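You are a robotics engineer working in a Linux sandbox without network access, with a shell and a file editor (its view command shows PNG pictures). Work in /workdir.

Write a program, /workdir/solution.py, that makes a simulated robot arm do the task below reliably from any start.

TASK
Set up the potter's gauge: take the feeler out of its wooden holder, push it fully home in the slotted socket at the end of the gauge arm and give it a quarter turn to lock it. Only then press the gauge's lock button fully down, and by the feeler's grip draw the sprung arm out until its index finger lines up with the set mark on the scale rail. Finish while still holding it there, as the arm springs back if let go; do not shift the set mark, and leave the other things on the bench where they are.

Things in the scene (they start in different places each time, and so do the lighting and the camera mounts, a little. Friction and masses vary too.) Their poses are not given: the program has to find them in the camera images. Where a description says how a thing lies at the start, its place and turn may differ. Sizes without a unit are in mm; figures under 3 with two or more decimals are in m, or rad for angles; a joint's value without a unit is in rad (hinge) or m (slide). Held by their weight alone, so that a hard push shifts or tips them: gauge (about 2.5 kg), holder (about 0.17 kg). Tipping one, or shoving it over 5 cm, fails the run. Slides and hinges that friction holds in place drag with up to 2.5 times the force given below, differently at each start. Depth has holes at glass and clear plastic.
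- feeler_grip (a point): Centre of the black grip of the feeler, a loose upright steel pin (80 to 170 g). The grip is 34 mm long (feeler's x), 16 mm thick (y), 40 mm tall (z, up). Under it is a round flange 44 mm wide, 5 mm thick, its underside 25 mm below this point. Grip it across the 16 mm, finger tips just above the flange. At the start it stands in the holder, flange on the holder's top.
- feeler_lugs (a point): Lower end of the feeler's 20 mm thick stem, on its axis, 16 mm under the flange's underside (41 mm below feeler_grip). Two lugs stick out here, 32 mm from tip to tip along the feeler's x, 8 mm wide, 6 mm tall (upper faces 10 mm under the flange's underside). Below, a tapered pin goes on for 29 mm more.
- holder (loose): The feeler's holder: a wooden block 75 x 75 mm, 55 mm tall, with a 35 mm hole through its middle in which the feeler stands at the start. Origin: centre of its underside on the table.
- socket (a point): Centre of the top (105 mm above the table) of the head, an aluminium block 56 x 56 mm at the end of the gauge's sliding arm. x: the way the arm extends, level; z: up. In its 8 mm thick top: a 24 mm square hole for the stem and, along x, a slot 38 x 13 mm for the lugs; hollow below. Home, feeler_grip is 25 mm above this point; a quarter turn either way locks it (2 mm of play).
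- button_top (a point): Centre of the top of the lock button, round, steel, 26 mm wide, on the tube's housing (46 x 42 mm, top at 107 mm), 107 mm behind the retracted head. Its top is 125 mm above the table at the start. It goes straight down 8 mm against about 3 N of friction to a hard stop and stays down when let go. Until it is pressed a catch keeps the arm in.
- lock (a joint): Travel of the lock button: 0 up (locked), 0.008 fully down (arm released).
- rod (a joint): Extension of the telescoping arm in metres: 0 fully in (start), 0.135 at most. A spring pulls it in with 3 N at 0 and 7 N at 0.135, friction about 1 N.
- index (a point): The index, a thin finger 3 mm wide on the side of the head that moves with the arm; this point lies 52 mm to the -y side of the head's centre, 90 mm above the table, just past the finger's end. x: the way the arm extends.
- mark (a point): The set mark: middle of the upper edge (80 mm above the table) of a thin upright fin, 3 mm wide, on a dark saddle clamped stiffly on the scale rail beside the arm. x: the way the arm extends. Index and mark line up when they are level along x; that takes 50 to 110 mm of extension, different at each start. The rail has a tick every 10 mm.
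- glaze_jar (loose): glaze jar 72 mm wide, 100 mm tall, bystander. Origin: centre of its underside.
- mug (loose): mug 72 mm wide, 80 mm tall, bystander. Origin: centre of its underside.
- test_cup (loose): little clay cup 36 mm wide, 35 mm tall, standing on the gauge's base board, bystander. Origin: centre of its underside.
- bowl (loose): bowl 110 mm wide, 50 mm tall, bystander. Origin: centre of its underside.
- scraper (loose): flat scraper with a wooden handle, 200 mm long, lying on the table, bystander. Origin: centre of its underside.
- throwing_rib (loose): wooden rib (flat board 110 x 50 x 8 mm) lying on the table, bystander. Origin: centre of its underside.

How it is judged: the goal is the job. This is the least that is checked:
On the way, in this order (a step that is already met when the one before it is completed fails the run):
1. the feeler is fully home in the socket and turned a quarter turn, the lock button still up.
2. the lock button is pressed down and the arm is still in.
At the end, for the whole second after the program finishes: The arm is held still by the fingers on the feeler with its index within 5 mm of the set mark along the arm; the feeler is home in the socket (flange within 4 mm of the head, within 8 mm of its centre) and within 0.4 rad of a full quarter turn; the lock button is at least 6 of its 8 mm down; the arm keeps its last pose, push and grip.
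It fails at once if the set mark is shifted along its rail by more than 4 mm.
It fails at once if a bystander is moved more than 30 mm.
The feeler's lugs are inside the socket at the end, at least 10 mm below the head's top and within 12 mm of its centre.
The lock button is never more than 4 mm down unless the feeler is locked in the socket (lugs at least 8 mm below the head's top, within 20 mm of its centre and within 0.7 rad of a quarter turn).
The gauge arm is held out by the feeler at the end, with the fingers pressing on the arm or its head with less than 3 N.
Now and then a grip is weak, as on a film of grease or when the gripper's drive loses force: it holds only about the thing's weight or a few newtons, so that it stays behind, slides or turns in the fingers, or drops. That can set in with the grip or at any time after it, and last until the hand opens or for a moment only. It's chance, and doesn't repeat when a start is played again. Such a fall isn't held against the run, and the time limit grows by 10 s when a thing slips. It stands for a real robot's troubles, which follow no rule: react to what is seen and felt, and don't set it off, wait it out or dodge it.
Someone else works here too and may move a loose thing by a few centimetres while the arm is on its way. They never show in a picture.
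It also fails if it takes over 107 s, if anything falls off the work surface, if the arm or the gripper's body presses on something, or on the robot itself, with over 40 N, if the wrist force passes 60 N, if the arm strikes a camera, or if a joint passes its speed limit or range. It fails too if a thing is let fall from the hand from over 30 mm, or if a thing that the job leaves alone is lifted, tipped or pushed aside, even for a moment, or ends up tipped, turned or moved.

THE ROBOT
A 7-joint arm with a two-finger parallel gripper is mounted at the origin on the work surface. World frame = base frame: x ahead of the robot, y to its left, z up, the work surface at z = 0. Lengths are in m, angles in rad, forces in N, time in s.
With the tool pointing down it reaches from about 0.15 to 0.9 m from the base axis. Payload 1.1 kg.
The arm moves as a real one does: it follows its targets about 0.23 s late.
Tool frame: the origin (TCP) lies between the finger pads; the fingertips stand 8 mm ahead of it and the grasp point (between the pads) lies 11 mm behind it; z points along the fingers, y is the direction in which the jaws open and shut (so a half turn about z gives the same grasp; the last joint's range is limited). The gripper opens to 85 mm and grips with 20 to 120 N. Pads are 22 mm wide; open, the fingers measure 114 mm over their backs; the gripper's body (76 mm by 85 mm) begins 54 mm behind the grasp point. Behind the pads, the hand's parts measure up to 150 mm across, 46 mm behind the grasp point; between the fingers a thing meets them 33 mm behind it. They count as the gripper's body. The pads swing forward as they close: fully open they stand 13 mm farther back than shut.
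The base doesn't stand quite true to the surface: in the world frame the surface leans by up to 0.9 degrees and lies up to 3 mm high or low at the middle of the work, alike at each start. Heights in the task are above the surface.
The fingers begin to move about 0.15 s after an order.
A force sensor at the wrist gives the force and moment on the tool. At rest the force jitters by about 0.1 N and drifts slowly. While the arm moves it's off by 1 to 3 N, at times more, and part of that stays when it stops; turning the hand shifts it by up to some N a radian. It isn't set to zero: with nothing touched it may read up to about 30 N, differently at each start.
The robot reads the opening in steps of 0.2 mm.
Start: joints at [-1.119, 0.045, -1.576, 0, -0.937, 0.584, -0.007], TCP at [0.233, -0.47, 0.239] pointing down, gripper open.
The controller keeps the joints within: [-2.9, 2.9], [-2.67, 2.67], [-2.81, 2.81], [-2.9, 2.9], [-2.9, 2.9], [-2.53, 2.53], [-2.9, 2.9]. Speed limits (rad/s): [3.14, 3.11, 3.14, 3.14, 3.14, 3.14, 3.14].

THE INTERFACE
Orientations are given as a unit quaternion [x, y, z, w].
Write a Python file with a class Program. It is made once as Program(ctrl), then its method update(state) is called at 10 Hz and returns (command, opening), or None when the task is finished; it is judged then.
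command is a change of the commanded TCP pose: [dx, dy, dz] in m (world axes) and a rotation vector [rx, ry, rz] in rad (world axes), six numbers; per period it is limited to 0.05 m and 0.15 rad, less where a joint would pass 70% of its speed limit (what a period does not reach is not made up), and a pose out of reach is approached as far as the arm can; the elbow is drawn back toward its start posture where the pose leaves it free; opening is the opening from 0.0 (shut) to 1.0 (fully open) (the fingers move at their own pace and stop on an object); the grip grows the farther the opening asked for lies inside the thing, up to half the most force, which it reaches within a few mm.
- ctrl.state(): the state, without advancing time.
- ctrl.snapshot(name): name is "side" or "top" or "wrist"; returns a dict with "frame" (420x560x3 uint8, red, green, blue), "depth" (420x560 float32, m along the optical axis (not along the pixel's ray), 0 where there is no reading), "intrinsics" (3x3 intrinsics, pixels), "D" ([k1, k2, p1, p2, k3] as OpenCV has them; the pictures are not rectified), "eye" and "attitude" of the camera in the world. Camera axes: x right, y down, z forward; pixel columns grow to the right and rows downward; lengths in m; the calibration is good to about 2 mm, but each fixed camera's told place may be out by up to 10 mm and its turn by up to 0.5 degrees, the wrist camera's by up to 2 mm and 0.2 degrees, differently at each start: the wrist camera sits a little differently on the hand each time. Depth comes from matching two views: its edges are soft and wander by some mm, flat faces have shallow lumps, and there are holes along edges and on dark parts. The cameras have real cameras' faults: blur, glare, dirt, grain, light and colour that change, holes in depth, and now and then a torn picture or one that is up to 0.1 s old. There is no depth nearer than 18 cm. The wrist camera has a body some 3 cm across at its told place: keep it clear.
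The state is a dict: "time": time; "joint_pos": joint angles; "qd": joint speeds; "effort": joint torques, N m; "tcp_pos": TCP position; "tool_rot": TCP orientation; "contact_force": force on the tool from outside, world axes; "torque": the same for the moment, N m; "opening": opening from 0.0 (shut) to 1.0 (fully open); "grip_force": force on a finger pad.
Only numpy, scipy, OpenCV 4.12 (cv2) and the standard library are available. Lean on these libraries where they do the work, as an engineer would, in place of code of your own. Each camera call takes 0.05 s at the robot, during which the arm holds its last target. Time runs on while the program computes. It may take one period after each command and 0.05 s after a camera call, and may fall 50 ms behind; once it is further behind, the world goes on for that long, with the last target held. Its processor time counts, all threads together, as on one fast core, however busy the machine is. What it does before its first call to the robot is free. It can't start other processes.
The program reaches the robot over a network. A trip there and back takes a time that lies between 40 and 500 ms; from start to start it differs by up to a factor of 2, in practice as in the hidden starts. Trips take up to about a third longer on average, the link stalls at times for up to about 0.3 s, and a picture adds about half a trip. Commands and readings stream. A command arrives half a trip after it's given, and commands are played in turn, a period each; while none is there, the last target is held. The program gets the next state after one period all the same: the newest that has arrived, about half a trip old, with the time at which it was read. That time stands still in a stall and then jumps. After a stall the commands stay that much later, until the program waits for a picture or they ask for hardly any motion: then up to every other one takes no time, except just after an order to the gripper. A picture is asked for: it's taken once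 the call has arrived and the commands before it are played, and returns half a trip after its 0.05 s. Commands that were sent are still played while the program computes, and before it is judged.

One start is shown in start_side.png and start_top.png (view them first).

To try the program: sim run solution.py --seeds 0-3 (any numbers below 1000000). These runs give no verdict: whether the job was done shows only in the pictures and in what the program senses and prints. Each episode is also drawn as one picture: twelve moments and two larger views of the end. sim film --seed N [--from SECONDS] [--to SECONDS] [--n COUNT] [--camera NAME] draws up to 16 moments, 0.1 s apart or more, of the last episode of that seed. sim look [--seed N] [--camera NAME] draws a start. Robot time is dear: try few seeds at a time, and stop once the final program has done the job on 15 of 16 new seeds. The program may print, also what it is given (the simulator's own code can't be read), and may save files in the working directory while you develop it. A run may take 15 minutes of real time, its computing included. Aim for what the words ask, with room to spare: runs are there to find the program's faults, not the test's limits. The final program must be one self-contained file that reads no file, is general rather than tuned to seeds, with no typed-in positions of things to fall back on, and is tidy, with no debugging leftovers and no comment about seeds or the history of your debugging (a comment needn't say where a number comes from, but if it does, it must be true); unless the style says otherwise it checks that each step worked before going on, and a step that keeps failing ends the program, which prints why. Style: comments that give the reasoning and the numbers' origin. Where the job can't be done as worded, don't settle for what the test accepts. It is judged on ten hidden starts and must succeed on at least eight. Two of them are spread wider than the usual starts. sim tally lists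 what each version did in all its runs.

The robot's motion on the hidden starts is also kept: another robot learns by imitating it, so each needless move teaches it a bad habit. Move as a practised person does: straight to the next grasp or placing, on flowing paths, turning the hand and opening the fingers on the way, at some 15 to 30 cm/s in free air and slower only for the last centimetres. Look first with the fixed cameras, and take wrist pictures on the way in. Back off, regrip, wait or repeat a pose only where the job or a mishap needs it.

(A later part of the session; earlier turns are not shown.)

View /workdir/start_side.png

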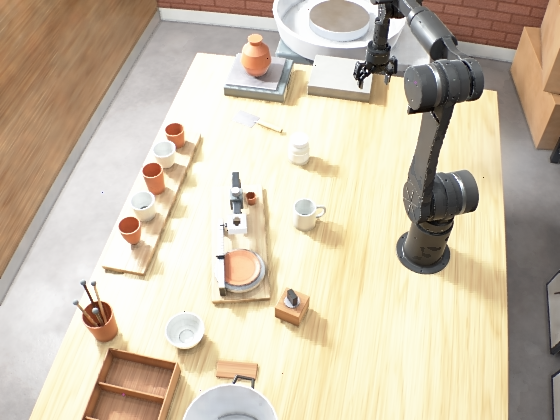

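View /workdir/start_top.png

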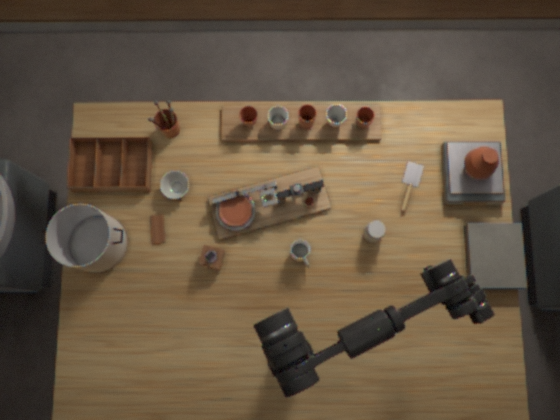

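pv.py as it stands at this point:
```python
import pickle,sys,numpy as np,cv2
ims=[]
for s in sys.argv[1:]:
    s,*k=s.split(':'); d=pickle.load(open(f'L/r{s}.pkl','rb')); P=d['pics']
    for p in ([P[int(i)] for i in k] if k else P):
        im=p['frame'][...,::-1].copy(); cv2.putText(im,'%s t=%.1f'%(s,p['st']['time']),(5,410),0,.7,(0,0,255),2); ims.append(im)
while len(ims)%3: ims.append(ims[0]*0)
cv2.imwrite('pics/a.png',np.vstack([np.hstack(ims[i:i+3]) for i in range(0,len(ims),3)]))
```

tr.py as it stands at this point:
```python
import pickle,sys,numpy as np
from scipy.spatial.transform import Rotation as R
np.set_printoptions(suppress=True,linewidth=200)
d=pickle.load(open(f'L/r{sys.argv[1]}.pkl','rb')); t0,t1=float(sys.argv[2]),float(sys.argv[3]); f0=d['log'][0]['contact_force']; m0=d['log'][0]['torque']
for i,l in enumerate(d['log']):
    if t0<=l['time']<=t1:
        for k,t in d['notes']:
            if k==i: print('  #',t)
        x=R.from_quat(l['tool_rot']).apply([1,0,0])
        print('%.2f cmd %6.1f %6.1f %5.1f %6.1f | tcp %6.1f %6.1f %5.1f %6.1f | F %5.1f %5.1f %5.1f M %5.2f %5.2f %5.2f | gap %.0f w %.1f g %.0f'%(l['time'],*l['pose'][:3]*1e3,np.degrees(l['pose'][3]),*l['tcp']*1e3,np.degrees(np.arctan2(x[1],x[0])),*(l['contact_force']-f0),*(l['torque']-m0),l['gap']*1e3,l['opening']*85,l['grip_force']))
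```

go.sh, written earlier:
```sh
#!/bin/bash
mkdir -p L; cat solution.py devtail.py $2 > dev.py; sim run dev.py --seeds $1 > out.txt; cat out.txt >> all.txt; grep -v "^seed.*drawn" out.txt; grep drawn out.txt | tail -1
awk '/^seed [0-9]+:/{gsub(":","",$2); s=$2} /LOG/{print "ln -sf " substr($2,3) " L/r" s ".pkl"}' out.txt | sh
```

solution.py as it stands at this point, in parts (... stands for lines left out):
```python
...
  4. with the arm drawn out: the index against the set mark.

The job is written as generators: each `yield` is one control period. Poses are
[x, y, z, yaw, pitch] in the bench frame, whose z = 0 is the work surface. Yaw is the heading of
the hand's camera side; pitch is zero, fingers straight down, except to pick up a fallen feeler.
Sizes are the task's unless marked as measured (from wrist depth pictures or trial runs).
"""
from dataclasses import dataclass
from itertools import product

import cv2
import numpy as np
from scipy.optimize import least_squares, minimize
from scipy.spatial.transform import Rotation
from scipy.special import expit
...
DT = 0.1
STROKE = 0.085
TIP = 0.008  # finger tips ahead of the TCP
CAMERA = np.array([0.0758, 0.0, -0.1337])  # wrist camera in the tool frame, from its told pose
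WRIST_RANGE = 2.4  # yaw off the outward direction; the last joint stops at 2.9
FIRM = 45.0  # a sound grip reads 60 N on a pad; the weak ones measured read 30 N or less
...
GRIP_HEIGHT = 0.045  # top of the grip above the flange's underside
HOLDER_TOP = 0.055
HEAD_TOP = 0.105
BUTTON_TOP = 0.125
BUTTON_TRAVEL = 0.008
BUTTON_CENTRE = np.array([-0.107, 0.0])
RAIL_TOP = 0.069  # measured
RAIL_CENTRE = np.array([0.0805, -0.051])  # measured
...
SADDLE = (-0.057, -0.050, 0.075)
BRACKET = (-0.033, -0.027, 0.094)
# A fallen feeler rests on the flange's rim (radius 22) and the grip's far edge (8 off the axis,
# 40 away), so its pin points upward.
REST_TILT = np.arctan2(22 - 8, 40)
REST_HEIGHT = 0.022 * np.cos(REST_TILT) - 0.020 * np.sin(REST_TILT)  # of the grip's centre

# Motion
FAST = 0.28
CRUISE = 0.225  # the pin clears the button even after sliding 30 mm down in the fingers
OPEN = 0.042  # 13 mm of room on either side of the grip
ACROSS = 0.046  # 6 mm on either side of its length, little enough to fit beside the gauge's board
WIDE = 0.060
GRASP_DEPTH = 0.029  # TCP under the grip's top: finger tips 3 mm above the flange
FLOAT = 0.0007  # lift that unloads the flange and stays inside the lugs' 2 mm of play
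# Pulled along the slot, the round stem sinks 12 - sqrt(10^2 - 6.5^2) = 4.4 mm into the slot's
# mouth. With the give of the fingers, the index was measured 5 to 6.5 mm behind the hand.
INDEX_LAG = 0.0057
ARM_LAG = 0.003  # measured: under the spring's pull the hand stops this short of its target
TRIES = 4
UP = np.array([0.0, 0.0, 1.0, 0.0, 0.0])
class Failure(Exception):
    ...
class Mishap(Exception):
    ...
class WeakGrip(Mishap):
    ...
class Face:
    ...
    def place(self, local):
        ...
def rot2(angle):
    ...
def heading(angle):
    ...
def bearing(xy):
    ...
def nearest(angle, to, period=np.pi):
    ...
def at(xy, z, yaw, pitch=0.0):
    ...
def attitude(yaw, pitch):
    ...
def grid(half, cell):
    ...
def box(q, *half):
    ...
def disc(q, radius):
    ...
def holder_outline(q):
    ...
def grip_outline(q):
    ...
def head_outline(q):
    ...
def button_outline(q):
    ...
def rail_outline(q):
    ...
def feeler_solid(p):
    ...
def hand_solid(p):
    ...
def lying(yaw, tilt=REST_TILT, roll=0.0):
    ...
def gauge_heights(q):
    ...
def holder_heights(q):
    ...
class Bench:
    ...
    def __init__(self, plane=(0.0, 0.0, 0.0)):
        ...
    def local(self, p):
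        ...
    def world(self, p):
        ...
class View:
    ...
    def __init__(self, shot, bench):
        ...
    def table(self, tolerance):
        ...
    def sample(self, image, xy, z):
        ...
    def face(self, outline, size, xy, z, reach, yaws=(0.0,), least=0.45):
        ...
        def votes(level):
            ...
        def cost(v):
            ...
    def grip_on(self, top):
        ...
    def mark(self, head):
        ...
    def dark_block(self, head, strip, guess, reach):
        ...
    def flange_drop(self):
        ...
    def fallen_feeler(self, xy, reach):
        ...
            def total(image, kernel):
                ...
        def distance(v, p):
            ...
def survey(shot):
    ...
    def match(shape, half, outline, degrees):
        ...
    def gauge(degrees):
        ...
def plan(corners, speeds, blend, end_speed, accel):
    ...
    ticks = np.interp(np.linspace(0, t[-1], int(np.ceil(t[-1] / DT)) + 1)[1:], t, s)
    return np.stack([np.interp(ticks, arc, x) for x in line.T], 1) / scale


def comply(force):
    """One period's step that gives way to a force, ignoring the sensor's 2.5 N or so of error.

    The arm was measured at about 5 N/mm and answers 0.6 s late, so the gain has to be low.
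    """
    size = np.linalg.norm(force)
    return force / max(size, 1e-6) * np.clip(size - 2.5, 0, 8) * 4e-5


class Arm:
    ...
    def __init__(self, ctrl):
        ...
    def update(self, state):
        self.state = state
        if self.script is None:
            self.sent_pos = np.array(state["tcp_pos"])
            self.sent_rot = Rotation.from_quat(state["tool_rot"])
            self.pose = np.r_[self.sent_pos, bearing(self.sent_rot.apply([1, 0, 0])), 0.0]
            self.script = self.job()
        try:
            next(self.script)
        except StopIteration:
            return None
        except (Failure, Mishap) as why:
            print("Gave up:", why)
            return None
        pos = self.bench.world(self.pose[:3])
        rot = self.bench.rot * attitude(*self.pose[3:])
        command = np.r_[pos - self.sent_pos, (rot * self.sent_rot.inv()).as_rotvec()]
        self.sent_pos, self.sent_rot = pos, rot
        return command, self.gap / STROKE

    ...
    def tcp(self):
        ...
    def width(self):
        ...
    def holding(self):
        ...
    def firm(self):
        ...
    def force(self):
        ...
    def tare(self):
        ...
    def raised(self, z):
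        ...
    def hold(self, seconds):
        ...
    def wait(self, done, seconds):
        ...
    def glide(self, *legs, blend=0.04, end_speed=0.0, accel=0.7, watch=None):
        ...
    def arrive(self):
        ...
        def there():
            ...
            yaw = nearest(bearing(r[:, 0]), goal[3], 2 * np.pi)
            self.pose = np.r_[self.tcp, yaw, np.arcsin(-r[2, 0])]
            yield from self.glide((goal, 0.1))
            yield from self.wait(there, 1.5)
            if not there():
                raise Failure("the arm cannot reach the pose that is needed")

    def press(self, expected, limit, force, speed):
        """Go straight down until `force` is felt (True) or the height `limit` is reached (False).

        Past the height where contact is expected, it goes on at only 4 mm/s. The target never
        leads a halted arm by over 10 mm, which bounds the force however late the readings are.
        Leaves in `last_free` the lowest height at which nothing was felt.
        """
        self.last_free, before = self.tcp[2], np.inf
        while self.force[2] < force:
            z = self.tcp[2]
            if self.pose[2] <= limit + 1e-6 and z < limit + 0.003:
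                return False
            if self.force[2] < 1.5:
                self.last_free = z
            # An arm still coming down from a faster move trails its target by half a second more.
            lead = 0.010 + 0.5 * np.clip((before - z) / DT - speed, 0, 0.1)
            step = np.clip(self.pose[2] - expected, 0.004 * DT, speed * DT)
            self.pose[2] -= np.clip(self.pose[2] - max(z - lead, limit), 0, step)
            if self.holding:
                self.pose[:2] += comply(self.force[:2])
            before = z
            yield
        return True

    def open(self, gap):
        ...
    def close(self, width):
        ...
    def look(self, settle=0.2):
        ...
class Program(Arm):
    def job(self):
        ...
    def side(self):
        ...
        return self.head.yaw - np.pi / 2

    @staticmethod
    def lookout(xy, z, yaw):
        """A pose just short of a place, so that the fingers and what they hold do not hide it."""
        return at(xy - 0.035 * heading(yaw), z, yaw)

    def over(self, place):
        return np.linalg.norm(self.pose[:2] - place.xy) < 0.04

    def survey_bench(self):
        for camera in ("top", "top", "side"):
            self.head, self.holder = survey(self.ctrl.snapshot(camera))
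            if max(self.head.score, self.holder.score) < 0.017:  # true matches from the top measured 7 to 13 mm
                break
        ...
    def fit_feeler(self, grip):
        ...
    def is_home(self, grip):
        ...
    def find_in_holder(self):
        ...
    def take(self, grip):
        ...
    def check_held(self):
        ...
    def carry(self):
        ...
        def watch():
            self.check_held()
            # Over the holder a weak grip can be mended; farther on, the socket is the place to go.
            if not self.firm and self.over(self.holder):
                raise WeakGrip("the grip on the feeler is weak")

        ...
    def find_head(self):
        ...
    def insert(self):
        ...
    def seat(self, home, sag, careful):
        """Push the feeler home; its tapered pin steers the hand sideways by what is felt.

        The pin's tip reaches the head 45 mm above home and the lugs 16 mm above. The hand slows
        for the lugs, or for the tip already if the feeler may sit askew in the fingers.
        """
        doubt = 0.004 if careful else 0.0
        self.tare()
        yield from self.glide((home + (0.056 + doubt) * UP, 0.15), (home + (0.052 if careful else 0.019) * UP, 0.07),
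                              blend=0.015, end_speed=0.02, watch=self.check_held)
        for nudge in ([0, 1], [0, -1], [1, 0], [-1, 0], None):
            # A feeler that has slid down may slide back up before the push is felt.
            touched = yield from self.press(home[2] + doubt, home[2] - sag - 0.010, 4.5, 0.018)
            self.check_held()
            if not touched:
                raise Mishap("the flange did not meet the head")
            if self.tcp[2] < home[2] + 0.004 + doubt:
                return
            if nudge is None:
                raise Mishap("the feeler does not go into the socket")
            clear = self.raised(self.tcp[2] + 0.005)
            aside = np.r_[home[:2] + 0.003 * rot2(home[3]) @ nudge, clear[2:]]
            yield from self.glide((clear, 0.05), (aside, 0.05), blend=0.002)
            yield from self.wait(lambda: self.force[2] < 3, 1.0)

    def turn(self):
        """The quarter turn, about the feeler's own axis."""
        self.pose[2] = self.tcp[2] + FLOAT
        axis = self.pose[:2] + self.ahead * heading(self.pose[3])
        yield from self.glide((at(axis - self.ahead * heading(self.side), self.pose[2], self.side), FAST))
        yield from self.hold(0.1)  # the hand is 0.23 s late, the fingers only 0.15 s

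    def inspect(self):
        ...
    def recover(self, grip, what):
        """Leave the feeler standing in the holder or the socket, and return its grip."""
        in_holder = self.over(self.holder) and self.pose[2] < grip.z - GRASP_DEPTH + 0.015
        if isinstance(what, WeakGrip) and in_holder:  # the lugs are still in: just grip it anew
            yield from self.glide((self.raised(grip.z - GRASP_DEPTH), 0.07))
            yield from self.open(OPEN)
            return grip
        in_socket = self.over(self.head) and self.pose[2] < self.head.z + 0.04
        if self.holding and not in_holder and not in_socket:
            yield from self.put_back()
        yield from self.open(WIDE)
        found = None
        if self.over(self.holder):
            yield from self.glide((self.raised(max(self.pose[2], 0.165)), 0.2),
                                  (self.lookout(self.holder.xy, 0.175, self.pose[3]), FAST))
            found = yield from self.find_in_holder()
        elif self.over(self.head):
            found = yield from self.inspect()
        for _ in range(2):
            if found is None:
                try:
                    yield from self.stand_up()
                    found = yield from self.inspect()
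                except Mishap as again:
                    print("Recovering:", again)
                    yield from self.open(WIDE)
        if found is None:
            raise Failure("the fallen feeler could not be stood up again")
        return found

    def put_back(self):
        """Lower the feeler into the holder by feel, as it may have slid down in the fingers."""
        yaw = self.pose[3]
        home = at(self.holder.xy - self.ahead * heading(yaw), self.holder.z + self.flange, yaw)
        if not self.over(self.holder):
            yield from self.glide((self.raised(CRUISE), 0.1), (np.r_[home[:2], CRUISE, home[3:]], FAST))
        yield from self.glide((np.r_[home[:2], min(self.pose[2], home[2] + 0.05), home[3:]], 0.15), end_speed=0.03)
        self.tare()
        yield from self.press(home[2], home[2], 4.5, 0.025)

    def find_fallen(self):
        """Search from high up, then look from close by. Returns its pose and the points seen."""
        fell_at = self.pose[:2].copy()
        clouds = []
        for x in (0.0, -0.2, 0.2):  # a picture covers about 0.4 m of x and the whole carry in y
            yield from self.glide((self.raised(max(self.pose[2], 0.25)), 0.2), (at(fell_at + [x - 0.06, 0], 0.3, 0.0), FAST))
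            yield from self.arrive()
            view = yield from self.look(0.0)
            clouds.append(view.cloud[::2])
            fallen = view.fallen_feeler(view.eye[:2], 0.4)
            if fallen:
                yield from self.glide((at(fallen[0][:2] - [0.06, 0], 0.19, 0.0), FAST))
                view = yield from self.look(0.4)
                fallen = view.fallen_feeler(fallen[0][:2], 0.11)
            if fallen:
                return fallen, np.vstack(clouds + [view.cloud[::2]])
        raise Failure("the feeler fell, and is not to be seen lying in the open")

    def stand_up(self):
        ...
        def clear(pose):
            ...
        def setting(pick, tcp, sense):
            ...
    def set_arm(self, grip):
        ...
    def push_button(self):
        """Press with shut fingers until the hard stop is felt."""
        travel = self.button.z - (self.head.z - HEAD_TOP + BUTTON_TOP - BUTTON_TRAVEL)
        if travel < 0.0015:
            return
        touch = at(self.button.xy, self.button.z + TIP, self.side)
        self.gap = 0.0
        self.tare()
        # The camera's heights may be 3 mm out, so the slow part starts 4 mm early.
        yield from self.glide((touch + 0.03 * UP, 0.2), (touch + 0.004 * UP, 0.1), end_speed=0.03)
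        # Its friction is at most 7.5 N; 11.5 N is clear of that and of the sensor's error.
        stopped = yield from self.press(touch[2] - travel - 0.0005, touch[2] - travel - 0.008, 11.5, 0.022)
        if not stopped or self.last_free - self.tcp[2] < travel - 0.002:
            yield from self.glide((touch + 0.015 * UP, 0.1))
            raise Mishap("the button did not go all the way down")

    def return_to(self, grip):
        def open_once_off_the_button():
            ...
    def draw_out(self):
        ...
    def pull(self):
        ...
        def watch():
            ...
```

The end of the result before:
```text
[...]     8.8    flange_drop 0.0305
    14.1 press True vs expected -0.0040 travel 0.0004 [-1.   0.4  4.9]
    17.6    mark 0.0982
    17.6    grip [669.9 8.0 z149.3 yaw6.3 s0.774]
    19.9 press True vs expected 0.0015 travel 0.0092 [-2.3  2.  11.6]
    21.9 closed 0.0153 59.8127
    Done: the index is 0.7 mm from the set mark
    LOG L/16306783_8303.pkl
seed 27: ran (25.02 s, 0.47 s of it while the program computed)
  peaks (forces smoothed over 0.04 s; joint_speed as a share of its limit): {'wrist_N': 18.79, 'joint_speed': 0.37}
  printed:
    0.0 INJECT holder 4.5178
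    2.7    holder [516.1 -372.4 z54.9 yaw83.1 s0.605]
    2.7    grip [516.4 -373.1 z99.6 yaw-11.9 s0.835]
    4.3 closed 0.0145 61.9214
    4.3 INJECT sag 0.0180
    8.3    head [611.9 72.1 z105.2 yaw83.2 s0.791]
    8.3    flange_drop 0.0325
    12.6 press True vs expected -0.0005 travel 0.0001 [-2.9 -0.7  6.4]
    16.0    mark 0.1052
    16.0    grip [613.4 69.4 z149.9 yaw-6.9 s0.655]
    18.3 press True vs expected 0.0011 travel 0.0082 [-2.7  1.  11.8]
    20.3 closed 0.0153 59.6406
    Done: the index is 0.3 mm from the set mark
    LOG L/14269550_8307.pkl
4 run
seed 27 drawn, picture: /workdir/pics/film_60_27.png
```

```bash
cd /workdir; python3 pv.py 23:-3:-2:-1; python3 tr.py 21 6.2 10 | cut -c1-150;  python3 tr.py 21 12.7 15 | cut -c1-150
```

View /workdir/pics/a.png

```text
6.25 cmd  373.0  274.4  71.1   17.2 | tcp  373.1  274.1  73.8   17.3 | F  -0.6   0.0  -0.2 M  0.05 -0.06 -0.75 | gap 0 w 22.5 g 0
  # 6.3 closed 0.0153 60.5298
6.35 cmd  373.0  274.4  73.9   17.2 | tcp  373.5  274.3  73.4   17.2 | F  -2.5  -1.9  14.2 M -0.33  0.44 -0.72 | gap 0 w 15.3 g 61
6.45 cmd  373.0  274.4  79.8   17.2 | tcp  373.5  274.3  73.4   17.2 | F  -2.4  -1.8  13.7 M -0.30  0.41 -0.72 | gap 0 w 15.3 g 61
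6.55 cmd  373.0  274.4  86.7   17.2 | tcp  373.5  274.3  73.4   17.2 | F  -2.5  -1.8  13.7 M -0.30  0.43 -0.70 | gap 0 w 15.3 g 61
6.65 cmd  373.0  274.4  93.5   17.2 | tcp  373.5  274.3  73.4   17.2 | F  -2.4  -1.8  13.8 M -0.29  0.40 -0.70 | gap 0 w 15.3 g 61
6.75 cmd  373.0  274.4 100.9   17.2 | tcp  373.5  274.3  73.4   17.2 | F  -2.6  -1.7  13.9 M -0.27  0.41 -0.72 | gap 0 w 15.3 g 61
  # 6.8 INJECT 0.0333
6.85 cmd  373.0  274.4 112.2   17.2 | tcp  373.5  274.3  73.5   17.2 | F  -0.4  -0.2   0.8 M -0.02  0.01 -0.74 | gap 0 w 15.1 g 59
6.95 cmd  373.0  274.4 128.3   17.2 | tcp  371.9  273.2  75.5   17.2 | F  -0.4   0.5  -2.3 M  0.06 -0.09 -0.74 | gap 0 w 15.1 g 58
7.05 cmd  373.0  274.4 147.8   17.2 | tcp  371.5  273.0  82.2   17.2 | F   0.3   0.1  -2.2 M  0.04 -0.04 -0.72 | gap 0 w 15.1 g 58
7.15 cmd  373.2  274.1 167.4   17.0 | tcp  372.6  273.7  90.8   17.2 | F   0.5   0.4  -2.0 M  0.05 -0.07 -0.73 | gap 0 w 15.1 g 58
7.25 cmd  373.2  274.2 164.3   17.0 | tcp  372.9  274.0 100.3   17.2 | F   0.2   0.3  -0.6 M  0.03 -0.05 -0.74 | gap 0 w 18.6 g 0
7.35 cmd  373.1  274.3 155.1   17.0 | tcp  373.1  274.1 112.3   17.2 | F   0.1  -0.7  -0.5 M  0.05 -0.06 -0.72 | gap 0 w 19.0 g 0
7.45 cmd  372.9  274.5 141.3   17.0 | tcp  373.3  274.3 127.5   17.2 | F   0.0  -0.2  -0.6 M  0.04 -0.05 -0.74 | gap 0 w 19.0 g 0
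7.55 cmd  372.8  274.6 129.3   17.0 | tcp  373.9  274.6 144.8   17.2 | F   0.3   0.3   0.5 M  0.04 -0.05 -0.73 | gap 0 w 14.3 g 0
7.65 cmd  372.7  274.7 123.4   17.0 | tcp  374.9  275.2 157.1   17.1 | F   0.2   0.3   1.4 M  0.05 -0.06 -0.74 | gap 0 w 0.6 g 0
7.75 cmd  372.7  274.7 120.9   17.0 | tcp  374.6  275.0 159.3   17.1 | F  -0.4  -0.1  -0.5 M  0.03 -0.04 -0.73 | gap 0 w 0.0 g 0
7.85 cmd  372.7  274.7 120.9   17.0 | tcp  374.0  274.5 157.1   17.0 | F  -0.2   0.2   1.7 M  0.02 -0.03 -0.73 | gap 0 w 0.0 g 0
7.95 cmd  372.7  274.7 118.4   17.0 | tcp  374.0  274.5 147.1   17.0 | F  -0.1   0.7  -0.1 M  0.05 -0.06 -0.74 | gap 0 w 0.0 g 0
8.05 cmd  372.7  274.7 115.9   17.0 | tcp  373.0  273.6 135.9   17.0 | F  -0.4  -0.3  -0.5 M  0.02 -0.02 -0.73 | gap 0 w 0.0 g 0
8.15 cmd  372.7  274.7 113.4   17.0 | tcp  372.7  273.3 128.4   17.0 | F   0.2   0.6  -0.5 M  0.05 -0.06 -0.73 | gap 0 w 0.0 g 0
8.25 cmd  372.7  274.7 110.9   17.0 | tcp  372.9  273.4 124.6   16.9 | F   0.1   0.1  -0.2 M  0.02 -0.04 -0.74 | gap 0 w 0.0 g 0
8.35 cmd  372.7  274.7 110.9   17.0 | tcp  373.3  273.7 122.4   16.9 | F  -0.1  -0.2   0.1 M  0.02 -0.06 -0.73 | gap 0 w 0.0 g 0
8.45 cmd  372.7  274.7 110.1   17.0 | tcp  373.3  274.0 120.1   17.0 | F  -0.3  -0.1  -0.0 M  0.05 -0.06 -0.73 | gap 0 w 0.0 g 0
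8.55 cmd  372.7  274.7 107.6   17.0 | tcp  373.1  274.2 117.5   17.0 | F  -0.0   0.4   0.3 M  0.04 -0.04 -0.73 | gap 0 w 0.0 g 0
8.65 cmd  372.7  274.7 105.1   17.0 | tcp  372.9  274.3 114.9   17.0 | F  -0.2  -0.1  -0.5 M  0.03 -0.05 -0.72 | gap 0 w 0.0 g 0
8.75 cmd  372.7  274.7 103.1   17.0 | tcp  372.8  274.3 113.1   17.0 | F  -0.4   0.1  -0.5 M  0.05 -0.06 -0.73 | gap 0 w 0.0 g 0
8.85 cmd  372.7  274.7 102.0   17.0 | tcp  372.8  274.4 112.0   17.0 | F  -0.4   0.0   0.0 M  0.05 -0.05 -0.74 | gap 0 w 0.0 g 0
8.95 cmd  372.7  274.7 100.6   17.0 | tcp  373.0  274.5 110.6   17.0 | F  -0.1   0.0   0.1 M  0.04 -0.06 -0.73 | gap 0 w 0.0 g 0
  # 9.1 press True vs expected 0.0353 travel 0.0019 [-0.8 -0.7 14.9]
9.05 cmd  372.7  274.7 100.6   17.0 | tcp  372.9  274.5 108.7   17.0 | F  -1.2  -0.8  14.4 M -0.04  0.02 -0.73 | gap 60 w 0.0 g 9
9.15 cmd  372.7  274.7 100.6   17.0 | tcp  373.0  274.6 108.6   17.0 | F  -4.7  -2.9  25.7 M -0.54  0.87 -0.73 | gap 60 w 0.0 g 13
9.25 cmd  372.7  274.7 100.6   17.0 | tcp  373.1  274.6 108.5   17.0 | F  -7.3  -4.6  39.0 M -0.92  1.41 -0.72 | gap 60 w 0.0 g 19
9.35 cmd  372.7  274.7 100.6   17.0 | tcp  373.2  274.7 108.5   17.0 | F  -9.4  -6.2  48.3 M -1.19  1.82 -0.74 | gap 60 w 0.0 g 24
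9.45 cmd  372.7  274.7 100.6   17.0 | tcp  373.5  275.0 108.5   17.0 | F  -8.8  -3.4  51.4 M -0.52  1.84 -0.73 | gap 60 w 4.3 g 25
9.55 cmd  372.7  274.7 100.6   17.0 | tcp  375.6  278.6 108.5   17.0 | F  -7.5   6.8  42.5 M  0.89  1.32 -0.79 | gap 60 w 19.4 g 21
9.65 cmd  372.7  274.7 100.6   17.0 | tcp  377.1  280.1 107.8   17.1 | F  -1.6   5.7  23.5 M  0.68  0.20 -0.74 | gap 60 w 34.3 g 12
9.75 cmd  372.7  274.7 103.8   17.0 | tcp  376.3  279.4 105.9   17.1 | F  -0.3   3.7  12.3 M  0.38 -0.10 -0.73 | gap 60 w 49.2 g 6
9.85 cmd  372.7  274.7 113.2   17.0 | tcp  374.7  278.2 103.6   17.1 | F   0.4   4.0  15.7 M  0.32 -0.32 -0.69 | gap 60 w 59.8 g 8
9.95 cmd  372.7  274.7 129.0   17.0 | tcp  374.7  278.2 103.6   17.1 | F  -0.0   4.1  15.3 M  0.35 -0.20 -0.71 | gap 60 w 60.0 g 8
12.72 cmd  380.0  250.5  71.0   16.5 | tcp  380.1  250.1  73.4   16.6 | F  -0.2   0.3  -0.1 M  0.03 -0.06 -0.74 | gap 0 w 22.5 g 0
  # 12.8 closed 0.0153 60.1598
12.82 cmd  380.0  250.5  73.7   16.5 | tcp  380.5  250.3  73.1   16.6 | F  -2.5  -1.1  13.9 M -0.22  0.45 -0.72 | gap 0 w 15.3 g 60
12.92 cmd  380.0  250.5  79.5   16.5 | tcp  380.5  250.3  73.1   16.6 | F  -2.5  -1.1  13.3 M -0.20  0.41 -0.72 | gap 0 w 15.3 g 60
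13.02 cmd  380.0  250.5  86.3   16.5 | tcp  380.6  250.4  73.0   16.6 | F  -1.0  -0.8   5.7 M -0.11  0.10 -0.74 | gap 0 w 15.3 g 60
13.12 cmd  379.8  252.4  86.3   16.5 | tcp  380.7  250.4  72.9   16.6 | F  -0.9  -0.7   3.2 M -0.05  0.06 -0.72 | gap 0 w 15.6 g 40
13.22 cmd  379.8  252.4  83.8   16.5 | tcp  380.7  250.4  72.9   16.6 | F  -0.7  -0.6   2.6 M -0.05  0.04 -0.73 | gap 0 w 15.6 g 37
13.32 cmd  379.8  252.4  81.3   16.5 | tcp  380.6  250.3  72.9   16.6 | F   0.2   0.1  -1.5 M  0.05 -0.09 -0.75 | gap 0 w 15.6 g 36
13.42 cmd  379.8  252.4  78.8   16.5 | tcp  378.4  248.9  75.3   16.5 | F  -0.2   0.3  -1.8 M  0.06 -0.07 -0.74 | gap 0 w 15.6 g 36
13.52 cmd  379.8  252.4  76.3   16.5 | tcp  379.0  249.3  80.3   16.5 | F  -0.5   0.2  -1.4 M  0.04 -0.03 -0.73 | gap 0 w 15.6 g 36
13.62 cmd  379.8  252.4  73.8   16.5 | tcp  380.2  250.1  83.1   16.5 | F  -0.6  -0.1  -0.8 M  0.05  0.01 -0.73 | gap 0 w 15.6 g 36
13.72 cmd  379.8  252.4  73.3   16.5 | tcp  380.4  250.5  83.3   16.4 | F  -0.3  -0.2  -1.0 M  0.03 -0.04 -0.72 | gap 0 w 15.6 g 36
13.82 cmd  379.8  252.4  73.3   16.5 | tcp  380.1  250.9  83.3   16.5 | F  -0.0  -0.1  -1.3 M  0.04 -0.05 -0.73 | gap 0 w 15.6 g 36
13.92 cmd  379.8  252.4  73.3   16.5 | tcp  380.3  251.5  82.9   16.5 | F   0.1  -0.3  -1.0 M  0.04 -0.03 -0.72 | gap 0 w 15.6 g 36
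14.02 cmd  379.8  252.4  73.3   16.5 | tcp  381.6  252.7  81.0   16.5 | F   0.4   0.2  -1.0 M  0.01 -0.01 -0.74 | gap 0 w 15.6 g 36
14.12 cmd  379.8  252.4  73.3   16.5 | tcp  381.2  252.6  78.0   16.5 | F   0.2  -0.2  -1.1 M  0.05 -0.06 -0.73 | gap 0 w 15.6 g 36
  # 14.2 press False vs expected 0.0027 travel 0.0021 [ 0.6  0.8 -3.5]
14.22 cmd  379.8  252.4  73.3   16.5 | tcp  380.5  252.2  75.9   16.5 | F  -0.1   0.2  -1.0 M  0.04 -0.03 -0.73 | gap 60 w 15.6 g 36
14.32 cmd  379.8  252.4  73.3   16.5 | tcp  380.3  252.1  74.9   16.5 | F  -0.3  -0.1  -0.9 M  0.05 -0.06 -0.73 | gap 60 w 15.6 g 36
14.42 cmd  379.8  252.4  73.3   16.5 | tcp  380.2  252.1  74.5   16.5 | F  -0.2   0.1  -1.2 M  0.06 -0.07 -0.73 | gap 60 w 15.6 g 36
14.52 cmd  379.8  252.4  73.3   16.5 | tcp  380.1  252.0  74.3   16.5 | F  -0.0   0.2  -1.1 M  0.04 -0.06 -0.73 | gap 60 w 15.6 g 36
14.62 cmd  379.8  252.4  73.3   16.5 | tcp  380.1  252.0  74.2   16.5 | F  -0.1   0.2   0.0 M  0.04 -0.05 -0.74 | gap 60 w 20.3 g 0
14.72 cmd  379.8  252.4  73.3   16.5 | tcp  380.2  252.1  74.2   16.5 | F  -0.1   0.0   0.2 M  0.03 -0.05 -0.72 | gap 60 w 35.0 g 0
14.82 cmd  379.8  252.4  76.7   16.5 | tcp  380.2  252.1  74.2   16.5 | F  -0.1   0.1   0.1 M  0.04 -0.06 -0.73 | gap 60 w 49.7 g 0
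14.92 cmd  379.8  252.4  87.0   16.5 | tcp  380.2  252.1  74.2   16.5 | F  -0.2   0.1   0.1 M  0.03 -0.05 -0.73 | gap 60 w 59.8 g 0
```

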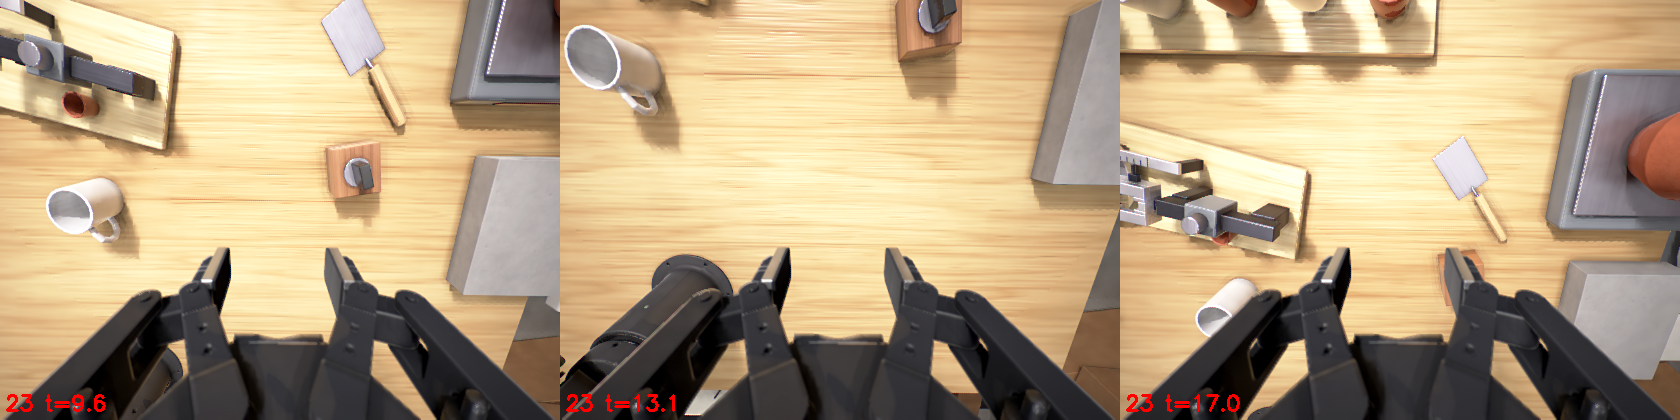

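```bash
cd /workdir; python3 - <<'E'
s=open('solution.py').read()
def rep(a,b):
    global s
    assert a in s,a
    s=s.replace(a,b)
rep("The arm was measured at about 5 N/mm","The arm was measured at 5 to 6 N/mm")
rep('''    def press(self, expected, limit, force, speed):
        """Go straight down until `force` is felt (True) or the height `limit` is reached (False).

        Past the height where contact is expected, it goes on at only 4 mm/s. The target never
        leads a halted arm by over 10 mm, which bounds the force however late the readings are.
        Leaves in `last_free` the lowest height at which nothing was felt.
        """
        self.last_free, before = self.tcp[2], np.inf
        while self.force[2] < force:
            z = self.tcp[2]
''','''    def press(self, expected, limit, force, watch=None):
        """Go straight down until `force` is felt (True) or the height `limit` is reached (False).

        Past the height where contact is expected, it goes on at only 4 mm/s. The target never
        leads a halted arm by over 8 mm, which keeps the force under 50 N however late the
        readings are. Leaves in `last_free` the lowest height at which nothing was felt.
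        """
        self.last_free, before = self.tcp[2], np.inf
        while self.force[2] < force:
            if watch:
                watch()
            z = self.tcp[2]
''')
rep("lead = 0.010 + 0.5 * np.clip((before - z) / DT - speed, 0, 0.1)","lead = 0.008 + 0.5 * np.clip((before - z) / DT - CREEP, 0, 0.1)")
rep("0.004 * DT, speed * DT)","0.004 * DT, CREEP * DT)")
rep('''            yield
        return True
''','''            yield
        self.pose[2] = self.tcp[2]  # take the load off at once
        return True
''')
rep("FAST = 0.28\n","FAST = 0.28\nCREEP = 0.016  # into a contact\n")
rep('''    def over(self, place):
        return np.linalg.norm(self.pose[:2] - place.xy) < 0.04
''','''    def over(self, place, within=0.04):
        return np.linalg.norm(self.pose[:2] - place.xy) < within
''')
rep('''            # Over the holder a weak grip can be mended; farther on, the socket is the place to go.
            if not self.firm and self.over(self.holder):''','''            # Near the holder a weak grip is mended there; farther on, the socket is the place to go.
            if not self.firm and self.over(self.holder, 0.10):''')
a=s.index("        doubt = 0.004 if careful"); b=s.index("    def turn(self)")
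s=s[:a]+'''        doubt = 0.005 if careful else 0.0
        self.tare()
        yield from self.glide((home + (0.056 + doubt) * UP, 0.15), (home + (0.052 if careful else 0.019) * UP, 0.07),
                              blend=0.015, end_speed=CREEP, watch=self.check_held)
        untried = [home[3] + quarter * np.pi / 2 for quarter in range(4)]
        while True:
            # A feeler that has slid down may slide back up before the push is felt.
            if not (yield from self.press(home[2] + doubt, home[2] - sag - 0.010, 4.5, self.check_held)):
                raise Mishap("the flange did not meet the head")
            if self.tcp[2] < home[2] + 0.004 + doubt:
                return
            if not untried:
                raise Mishap("the feeler does not go into the socket")
            # Stopped early: ease off and try 3 mm to one side, first the way it was being pushed.
            way = max(untried, key=lambda angle: heading(angle) @ self.force[:2])
            untried.remove(way)
            clear = self.pose + 0.005 * UP
            yield from self.glide((clear, 0.05), (np.r_[home[:2] + 0.003 * heading(way), clear[2:]], 0.05), blend=0.002)
            yield from self.hold(0.3)
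            yield from self.wait(lambda: self.force[2] < 3, 1.0)

'''+s[b:]
rep("grip.z - GRASP_DEPTH + 0.015","grip.z - GRASP_DEPTH + 0.02")
rep('''            yield from self.put_back()
        yield from self.open(WIDE)
        found = None
        if self.over(self.holder):
''','''            with suppress(Mishap):  # should it slip out on the way, the search below finds it
                yield from self.put_back()
        if self.width < 0.010:  # empty fingers could be coming down on top of it
            self.pose[2] = max(self.pose[2], self.tcp[2] + 0.005)
        yield from self.open(WIDE)
        found = None
        if self.over(self.holder, 0.2):  # slipping out early, it tends to fall back into its hole
''')
rep("from dataclasses import","from contextlib import suppress\nfrom dataclasses import")
a=s.index("        if not self.over(self.holder):\n            yield from self.glide((self.raised(CRUISE)"); b=s.index("    def find_fallen")
s=s[:a]+'''        if self.over(self.holder):  # the readings are late: see first whether it came along at all
            yield from self.hold(0.6)
        else:
            yield from self.glide((self.raised(max(self.pose[2], CRUISE - 0.01)), 0.1),
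                                  (np.r_[home[:2], CRUISE - 0.01, home[3:]], FAST), accel=0.5, watch=self.check_held)
        self.tare()
        yield from self.glide((np.r_[home[:2], min(self.pose[2], home[2] + 0.048), home[3:]], 0.12),
                              end_speed=CREEP, accel=0.5, watch=self.check_held)
        yield from self.press(home[2], home[2], 4.5, self.check_held)

'''+s[b:]
rep(", 11.5, 0.022)",", 11.5)")
rep("(touch + 0.004 * UP, 0.1), end_speed=0.03)","(touch + 0.004 * UP, 0.1), end_speed=CREEP)")
rep('''        if self.script is None:
            self.sent_pos''','''        if self.script is None:
            self.sent_pos''')
open('solution.py','w').write(s)
E
cat > inj_weak.py <<'E'

_P2 = Program
class Program(_P2):
    "dev only: the grip reads weak (without slipping) from some way into the first carry"
    fake=False
    @property
    def firm(s): return not s.fake and s.state["grip_force"] > FIRM
    def carry(s):
        first=not hasattr(s,'did'); s.did=True; n=np.random.default_rng().integers(6,16)
        for k,_ in enumerate(super().carry()):
            if first and k==n: s.fake=True; s.note('INJECT',n)
            yield
    def open(s,g):
        s.fake=False; yield from super().open(g)
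    def inspect(s):
        s.fake=False; return (yield from super().inspect())
E
./go.sh 20-23 inj_back.py | grep -v -E "survey|button|rail|dark_b|mark|closed"; ./go.sh 28-31 inj_weak.py | grep -v -E "survey|button|rail|dark_b|  mark|closed"
```

```text
seed 20: ran (29.27 s, 0.41 s of it while the program computed)
  peaks (forces smoothed over 0.04 s; joint_speed as a share of its limit): {'wrist_N': 17.65, 'joint_speed': 0.37}
  printed:
    4.3    holder [475.5 271.7 z55.0 yaw-5.8 s0.621]
    4.3    grip [475.7 271.5 z99.9 yaw-33.1 s0.792]
    6.8 INJECT 0.0689
    Recovering: the grip on the feeler is weak
    9.7    holder [474.9 272.1 z54.9 yaw-5.8 s0.627]
    9.7    grip [476.7 272.8 z99.8 yaw-33.9 s0.780]
    14.6    head [503.6 -25.8 z106.4 yaw89.9 s0.837]
    14.6    flange_drop 0.0190
    17.7 press True vs expected -0.0000 travel 0.0006 [-2.1  0.3  8.3]
    21.2    grip [505.4 -28.2 z151.5 yaw-1.9 s0.710]
    23.8 press True vs expected 0.0010 travel 0.0086 [-2.2  1.1 12. ]
    LOG L/14144790_12277.pkl
seed 21: ran (27.51 s, 0.52 s of it while the program computed)
  peaks (forces smoothed over 0.04 s; joint_speed as a share of its limit): {'wrist_N': 20.26, 'joint_speed': 0.37}
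  printed:
    4.5    holder [372.2 274.3 z55.1 yaw29.1 s0.669]
    4.5    grip [372.8 274.5 z100.1 yaw17.6 s0.690]
    Recovering: the grip on the feeler is weak
    12.0    head [510.2 41.4 z105.0 yaw75.2 s0.815]
    12.0    flange_drop 0.0185
    15.2 press True vs expected 0.0002 travel 0.0004 [-1.5 -0.4  8.8]
    18.7    grip [512.7 39.0 z150.2 yaw-17.1 s0.674]
    21.1 press True vs expected 0.0013 travel 0.0100 [-2.5  1.9 14. ]
    LOG L/16833193_12278.pkl
seed 22: ran (25.09 s, 0.68 s of it while the program computed)
  peaks (forces smoothed over 0.04 s; joint_speed as a share of its limit): {'wrist_N': 15.14, 'joint_speed': 0.37}
  printed:
    2.9    holder [486.8 -461.7 z54.9 yaw78.2 s0.666]
    2.9    grip [487.9 -461.8 z99.7 yaw17.6 s0.712]
    Recovering: the grip on the feeler is weak
    10.2    head [655.5 15.4 z104.0 yaw94.6 s0.789]
    10.2    flange_drop 0.0185
    13.5 press True vs expected -0.0001 travel 0.0002 [-2.  -0.2  8. ]
    16.9    grip [657.5 13.9 z148.8 yaw4.9 s0.755]
    19.7 press True vs expected 0.0009 travel 0.0092 [-2.8  0.9 11.6]
    LOG L/13430372_12281.pkl
seed 23: ran (31.77 s, 0.57 s of it while the program computed)
  peaks (forces smoothed over 0.04 s; joint_speed as a share of its limit): {'wrist_N': 20.34, 'joint_speed': 0.37}
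  printed:
    3.2    holder [459.1 -433.5 z55.1 yaw8.7 s0.675]
    3.2    grip [459.9 -433.2 z100.0 yaw24.7 s0.777]
    5.6 INJECT 0.0558
    Recovering: the grip on the feeler is weak
    8.9    holder [459.0 -433.5 z55.1 yaw8.4 s0.670]
    8.9    grip [460.7 -433.3 z100.0 yaw21.5 s0.797]
    14.9    head [617.3 88.7 z105.9 yaw76.2 s0.785]
    14.9    flange_drop 0.0190
    18.3 press True vs expected -0.0000 travel 0.0003 [-1.6 -0.2  6.8]
    21.9    grip [619.0 87.2 z150.9 yaw-13.8 s0.724]
    25.0 press True vs expected -0.0005 travel 0.0086 [-3.1  0.6 12.5]
    LOG L/14816558_12280.pkl
4 run
seed 23 drawn, picture: /workdir/pics/film_64_23.png
seed 28: ran (36.06 s, 0.53 s of it while the program computed)
  peaks (forces smoothed over 0.04 s; joint_speed as a share of its limit): {'wrist_N': 19.71, 'joint_speed': 0.37}
  printed:
    4.7    holder [469.7 279.2 z54.8 yaw27.0 s0.660]
    4.7    grip [469.9 278.9 z99.4 yaw-6.5 s0.806]
    7.4 INJECT 8
    Recovering: the grip on the feeler is weak
    13.0 press False vs expected 0.0022 travel 0.0012 [ 0.4  0.1 -0.1]
    15.2    holder [469.1 279.2 z54.8 yaw27.1 s0.654]
    15.2    grip [470.8 279.4 z99.4 yaw-7.9 s0.808]
    20.8    head [585.8 -37.4 z104.8 yaw73.0 s0.803]
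    20.8    flange_drop 0.0185
    24.2 press True vs expected -0.0001 travel 0.0005 [-1.4  0.4  7.9]
    27.8    grip [587.7 -39.6 z149.4 yaw-18.6 s0.660]
    30.7 press True vs expected 0.0010 travel 0.0094 [-3.   1.5 13.7]
    Done: the index is 1.4 mm from the set mark
    LOG L/13001207_15832.pkl
seed 29: ran (34.27 s, 0.42 s of it while the program computed)
  peaks (forces smoothed over 0.04 s; joint_speed as a share of its limit): {'wrist_N': 20.1, 'joint_speed': 0.37}
  printed:
    5.2    holder [493.7 452.9 z54.8 yaw81.0 s0.667]
    5.2    grip [494.3 452.9 z99.5 yaw23.7 s0.792]
    Recovering: the grip on the feeler is weak
    13.2    head [624.6 1.9 z106.4 yaw78.1 s0.822]
    13.2    flange_drop 0.0220
    20.9 press True vs expected -0.0103 travel 0.0001 [-0.9  0.   6. ]
    24.4    grip [627.6 -0.7 z151.2 yaw-12.3 s0.772]
    27.6 press True vs expected -0.0008 travel 0.0085 [-3.2  1.8 12.8]
    Done: the index is 0.0 mm from the set mark
    LOG L/16716890_15833.pkl
seed 30: ran (33.5 s, 0.42 s of it while the program computed)
  peaks (forces smoothed over 0.04 s; joint_speed as a share of its limit): {'wrist_N': 18.34, 'joint_speed': 0.37}
  printed:
    3.6    holder [561.3 -248.6 z55.0 yaw25.2 s0.626]
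    3.6    grip [561.6 -248.3 z99.8 yaw51.9 s0.827]
    6.1 INJECT 7
    Recovering: the grip on the feeler is weak
    11.0 press False vs expected 0.0027 travel 0.0014 [ 0.2  0.2 -0.3]
    13.1    holder [561.0 -248.4 z55.0 yaw25.4 s0.623]
    13.1    grip [562.1 -248.2 z99.8 yaw52.6 s0.809]
    17.8    head [555.3 57.4 z103.9 yaw92.4 s0.787]
    17.8    flange_drop 0.0210
    21.1 press True vs expected -0.0001 travel 0.0002 [-0.8  0.1  6.4]
    24.5    grip [557.7 56.7 z148.8 yaw2.9 s0.754]
    27.0 press True vs expected 0.0017 travel 0.0088 [-3.   1.1 11.7]
    Done: the index is 0.3 mm from the set mark
    LOG L/15592700_15835.pkl
seed 31: ran (32.78 s, 0.49 s of it while the program computed)
  peaks (forces smoothed over 0.04 s; joint_speed as a share of its limit): {'wrist_N': 18.28, 'joint_speed': 0.37}
  printed:
    2.5    holder [375.3 -298.8 z54.9 yaw81.1 s0.678]
    2.5    grip [375.8 -299.2 z99.9 yaw-11.7 s0.716]
    5.1 INJECT 9
    Recovering: the grip on the feeler is weak
    10.3 press False vs expected 0.0019 travel 0.0011 [-0.2  0.  -0. ]
    12.4    holder [374.7 -298.9 z55.0 yaw81.0 s0.670]
    12.4    grip [374.9 -301.0 z99.9 yaw-11.8 s0.704]
    17.6    head [580.3 -38.7 z105.1 yaw79.7 s0.807]
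    17.6    flange_drop 0.0185
    20.8 press True vs expected 0.0001 travel 0.0004 [-5.6  0.9  7.9]
    24.1    grip [582.7 -41.5 z150.1 yaw-10.4 s0.676]
    26.6 press True vs expected 0.0009 travel 0.0093 [-2.2  2.3 12. ]
    Done: the index is 0.5 mm from the set mark
    LOG L/13581418_15831.pkl
4 run
seed 31 drawn, picture: /workdir/pics/film_68_31.png
```

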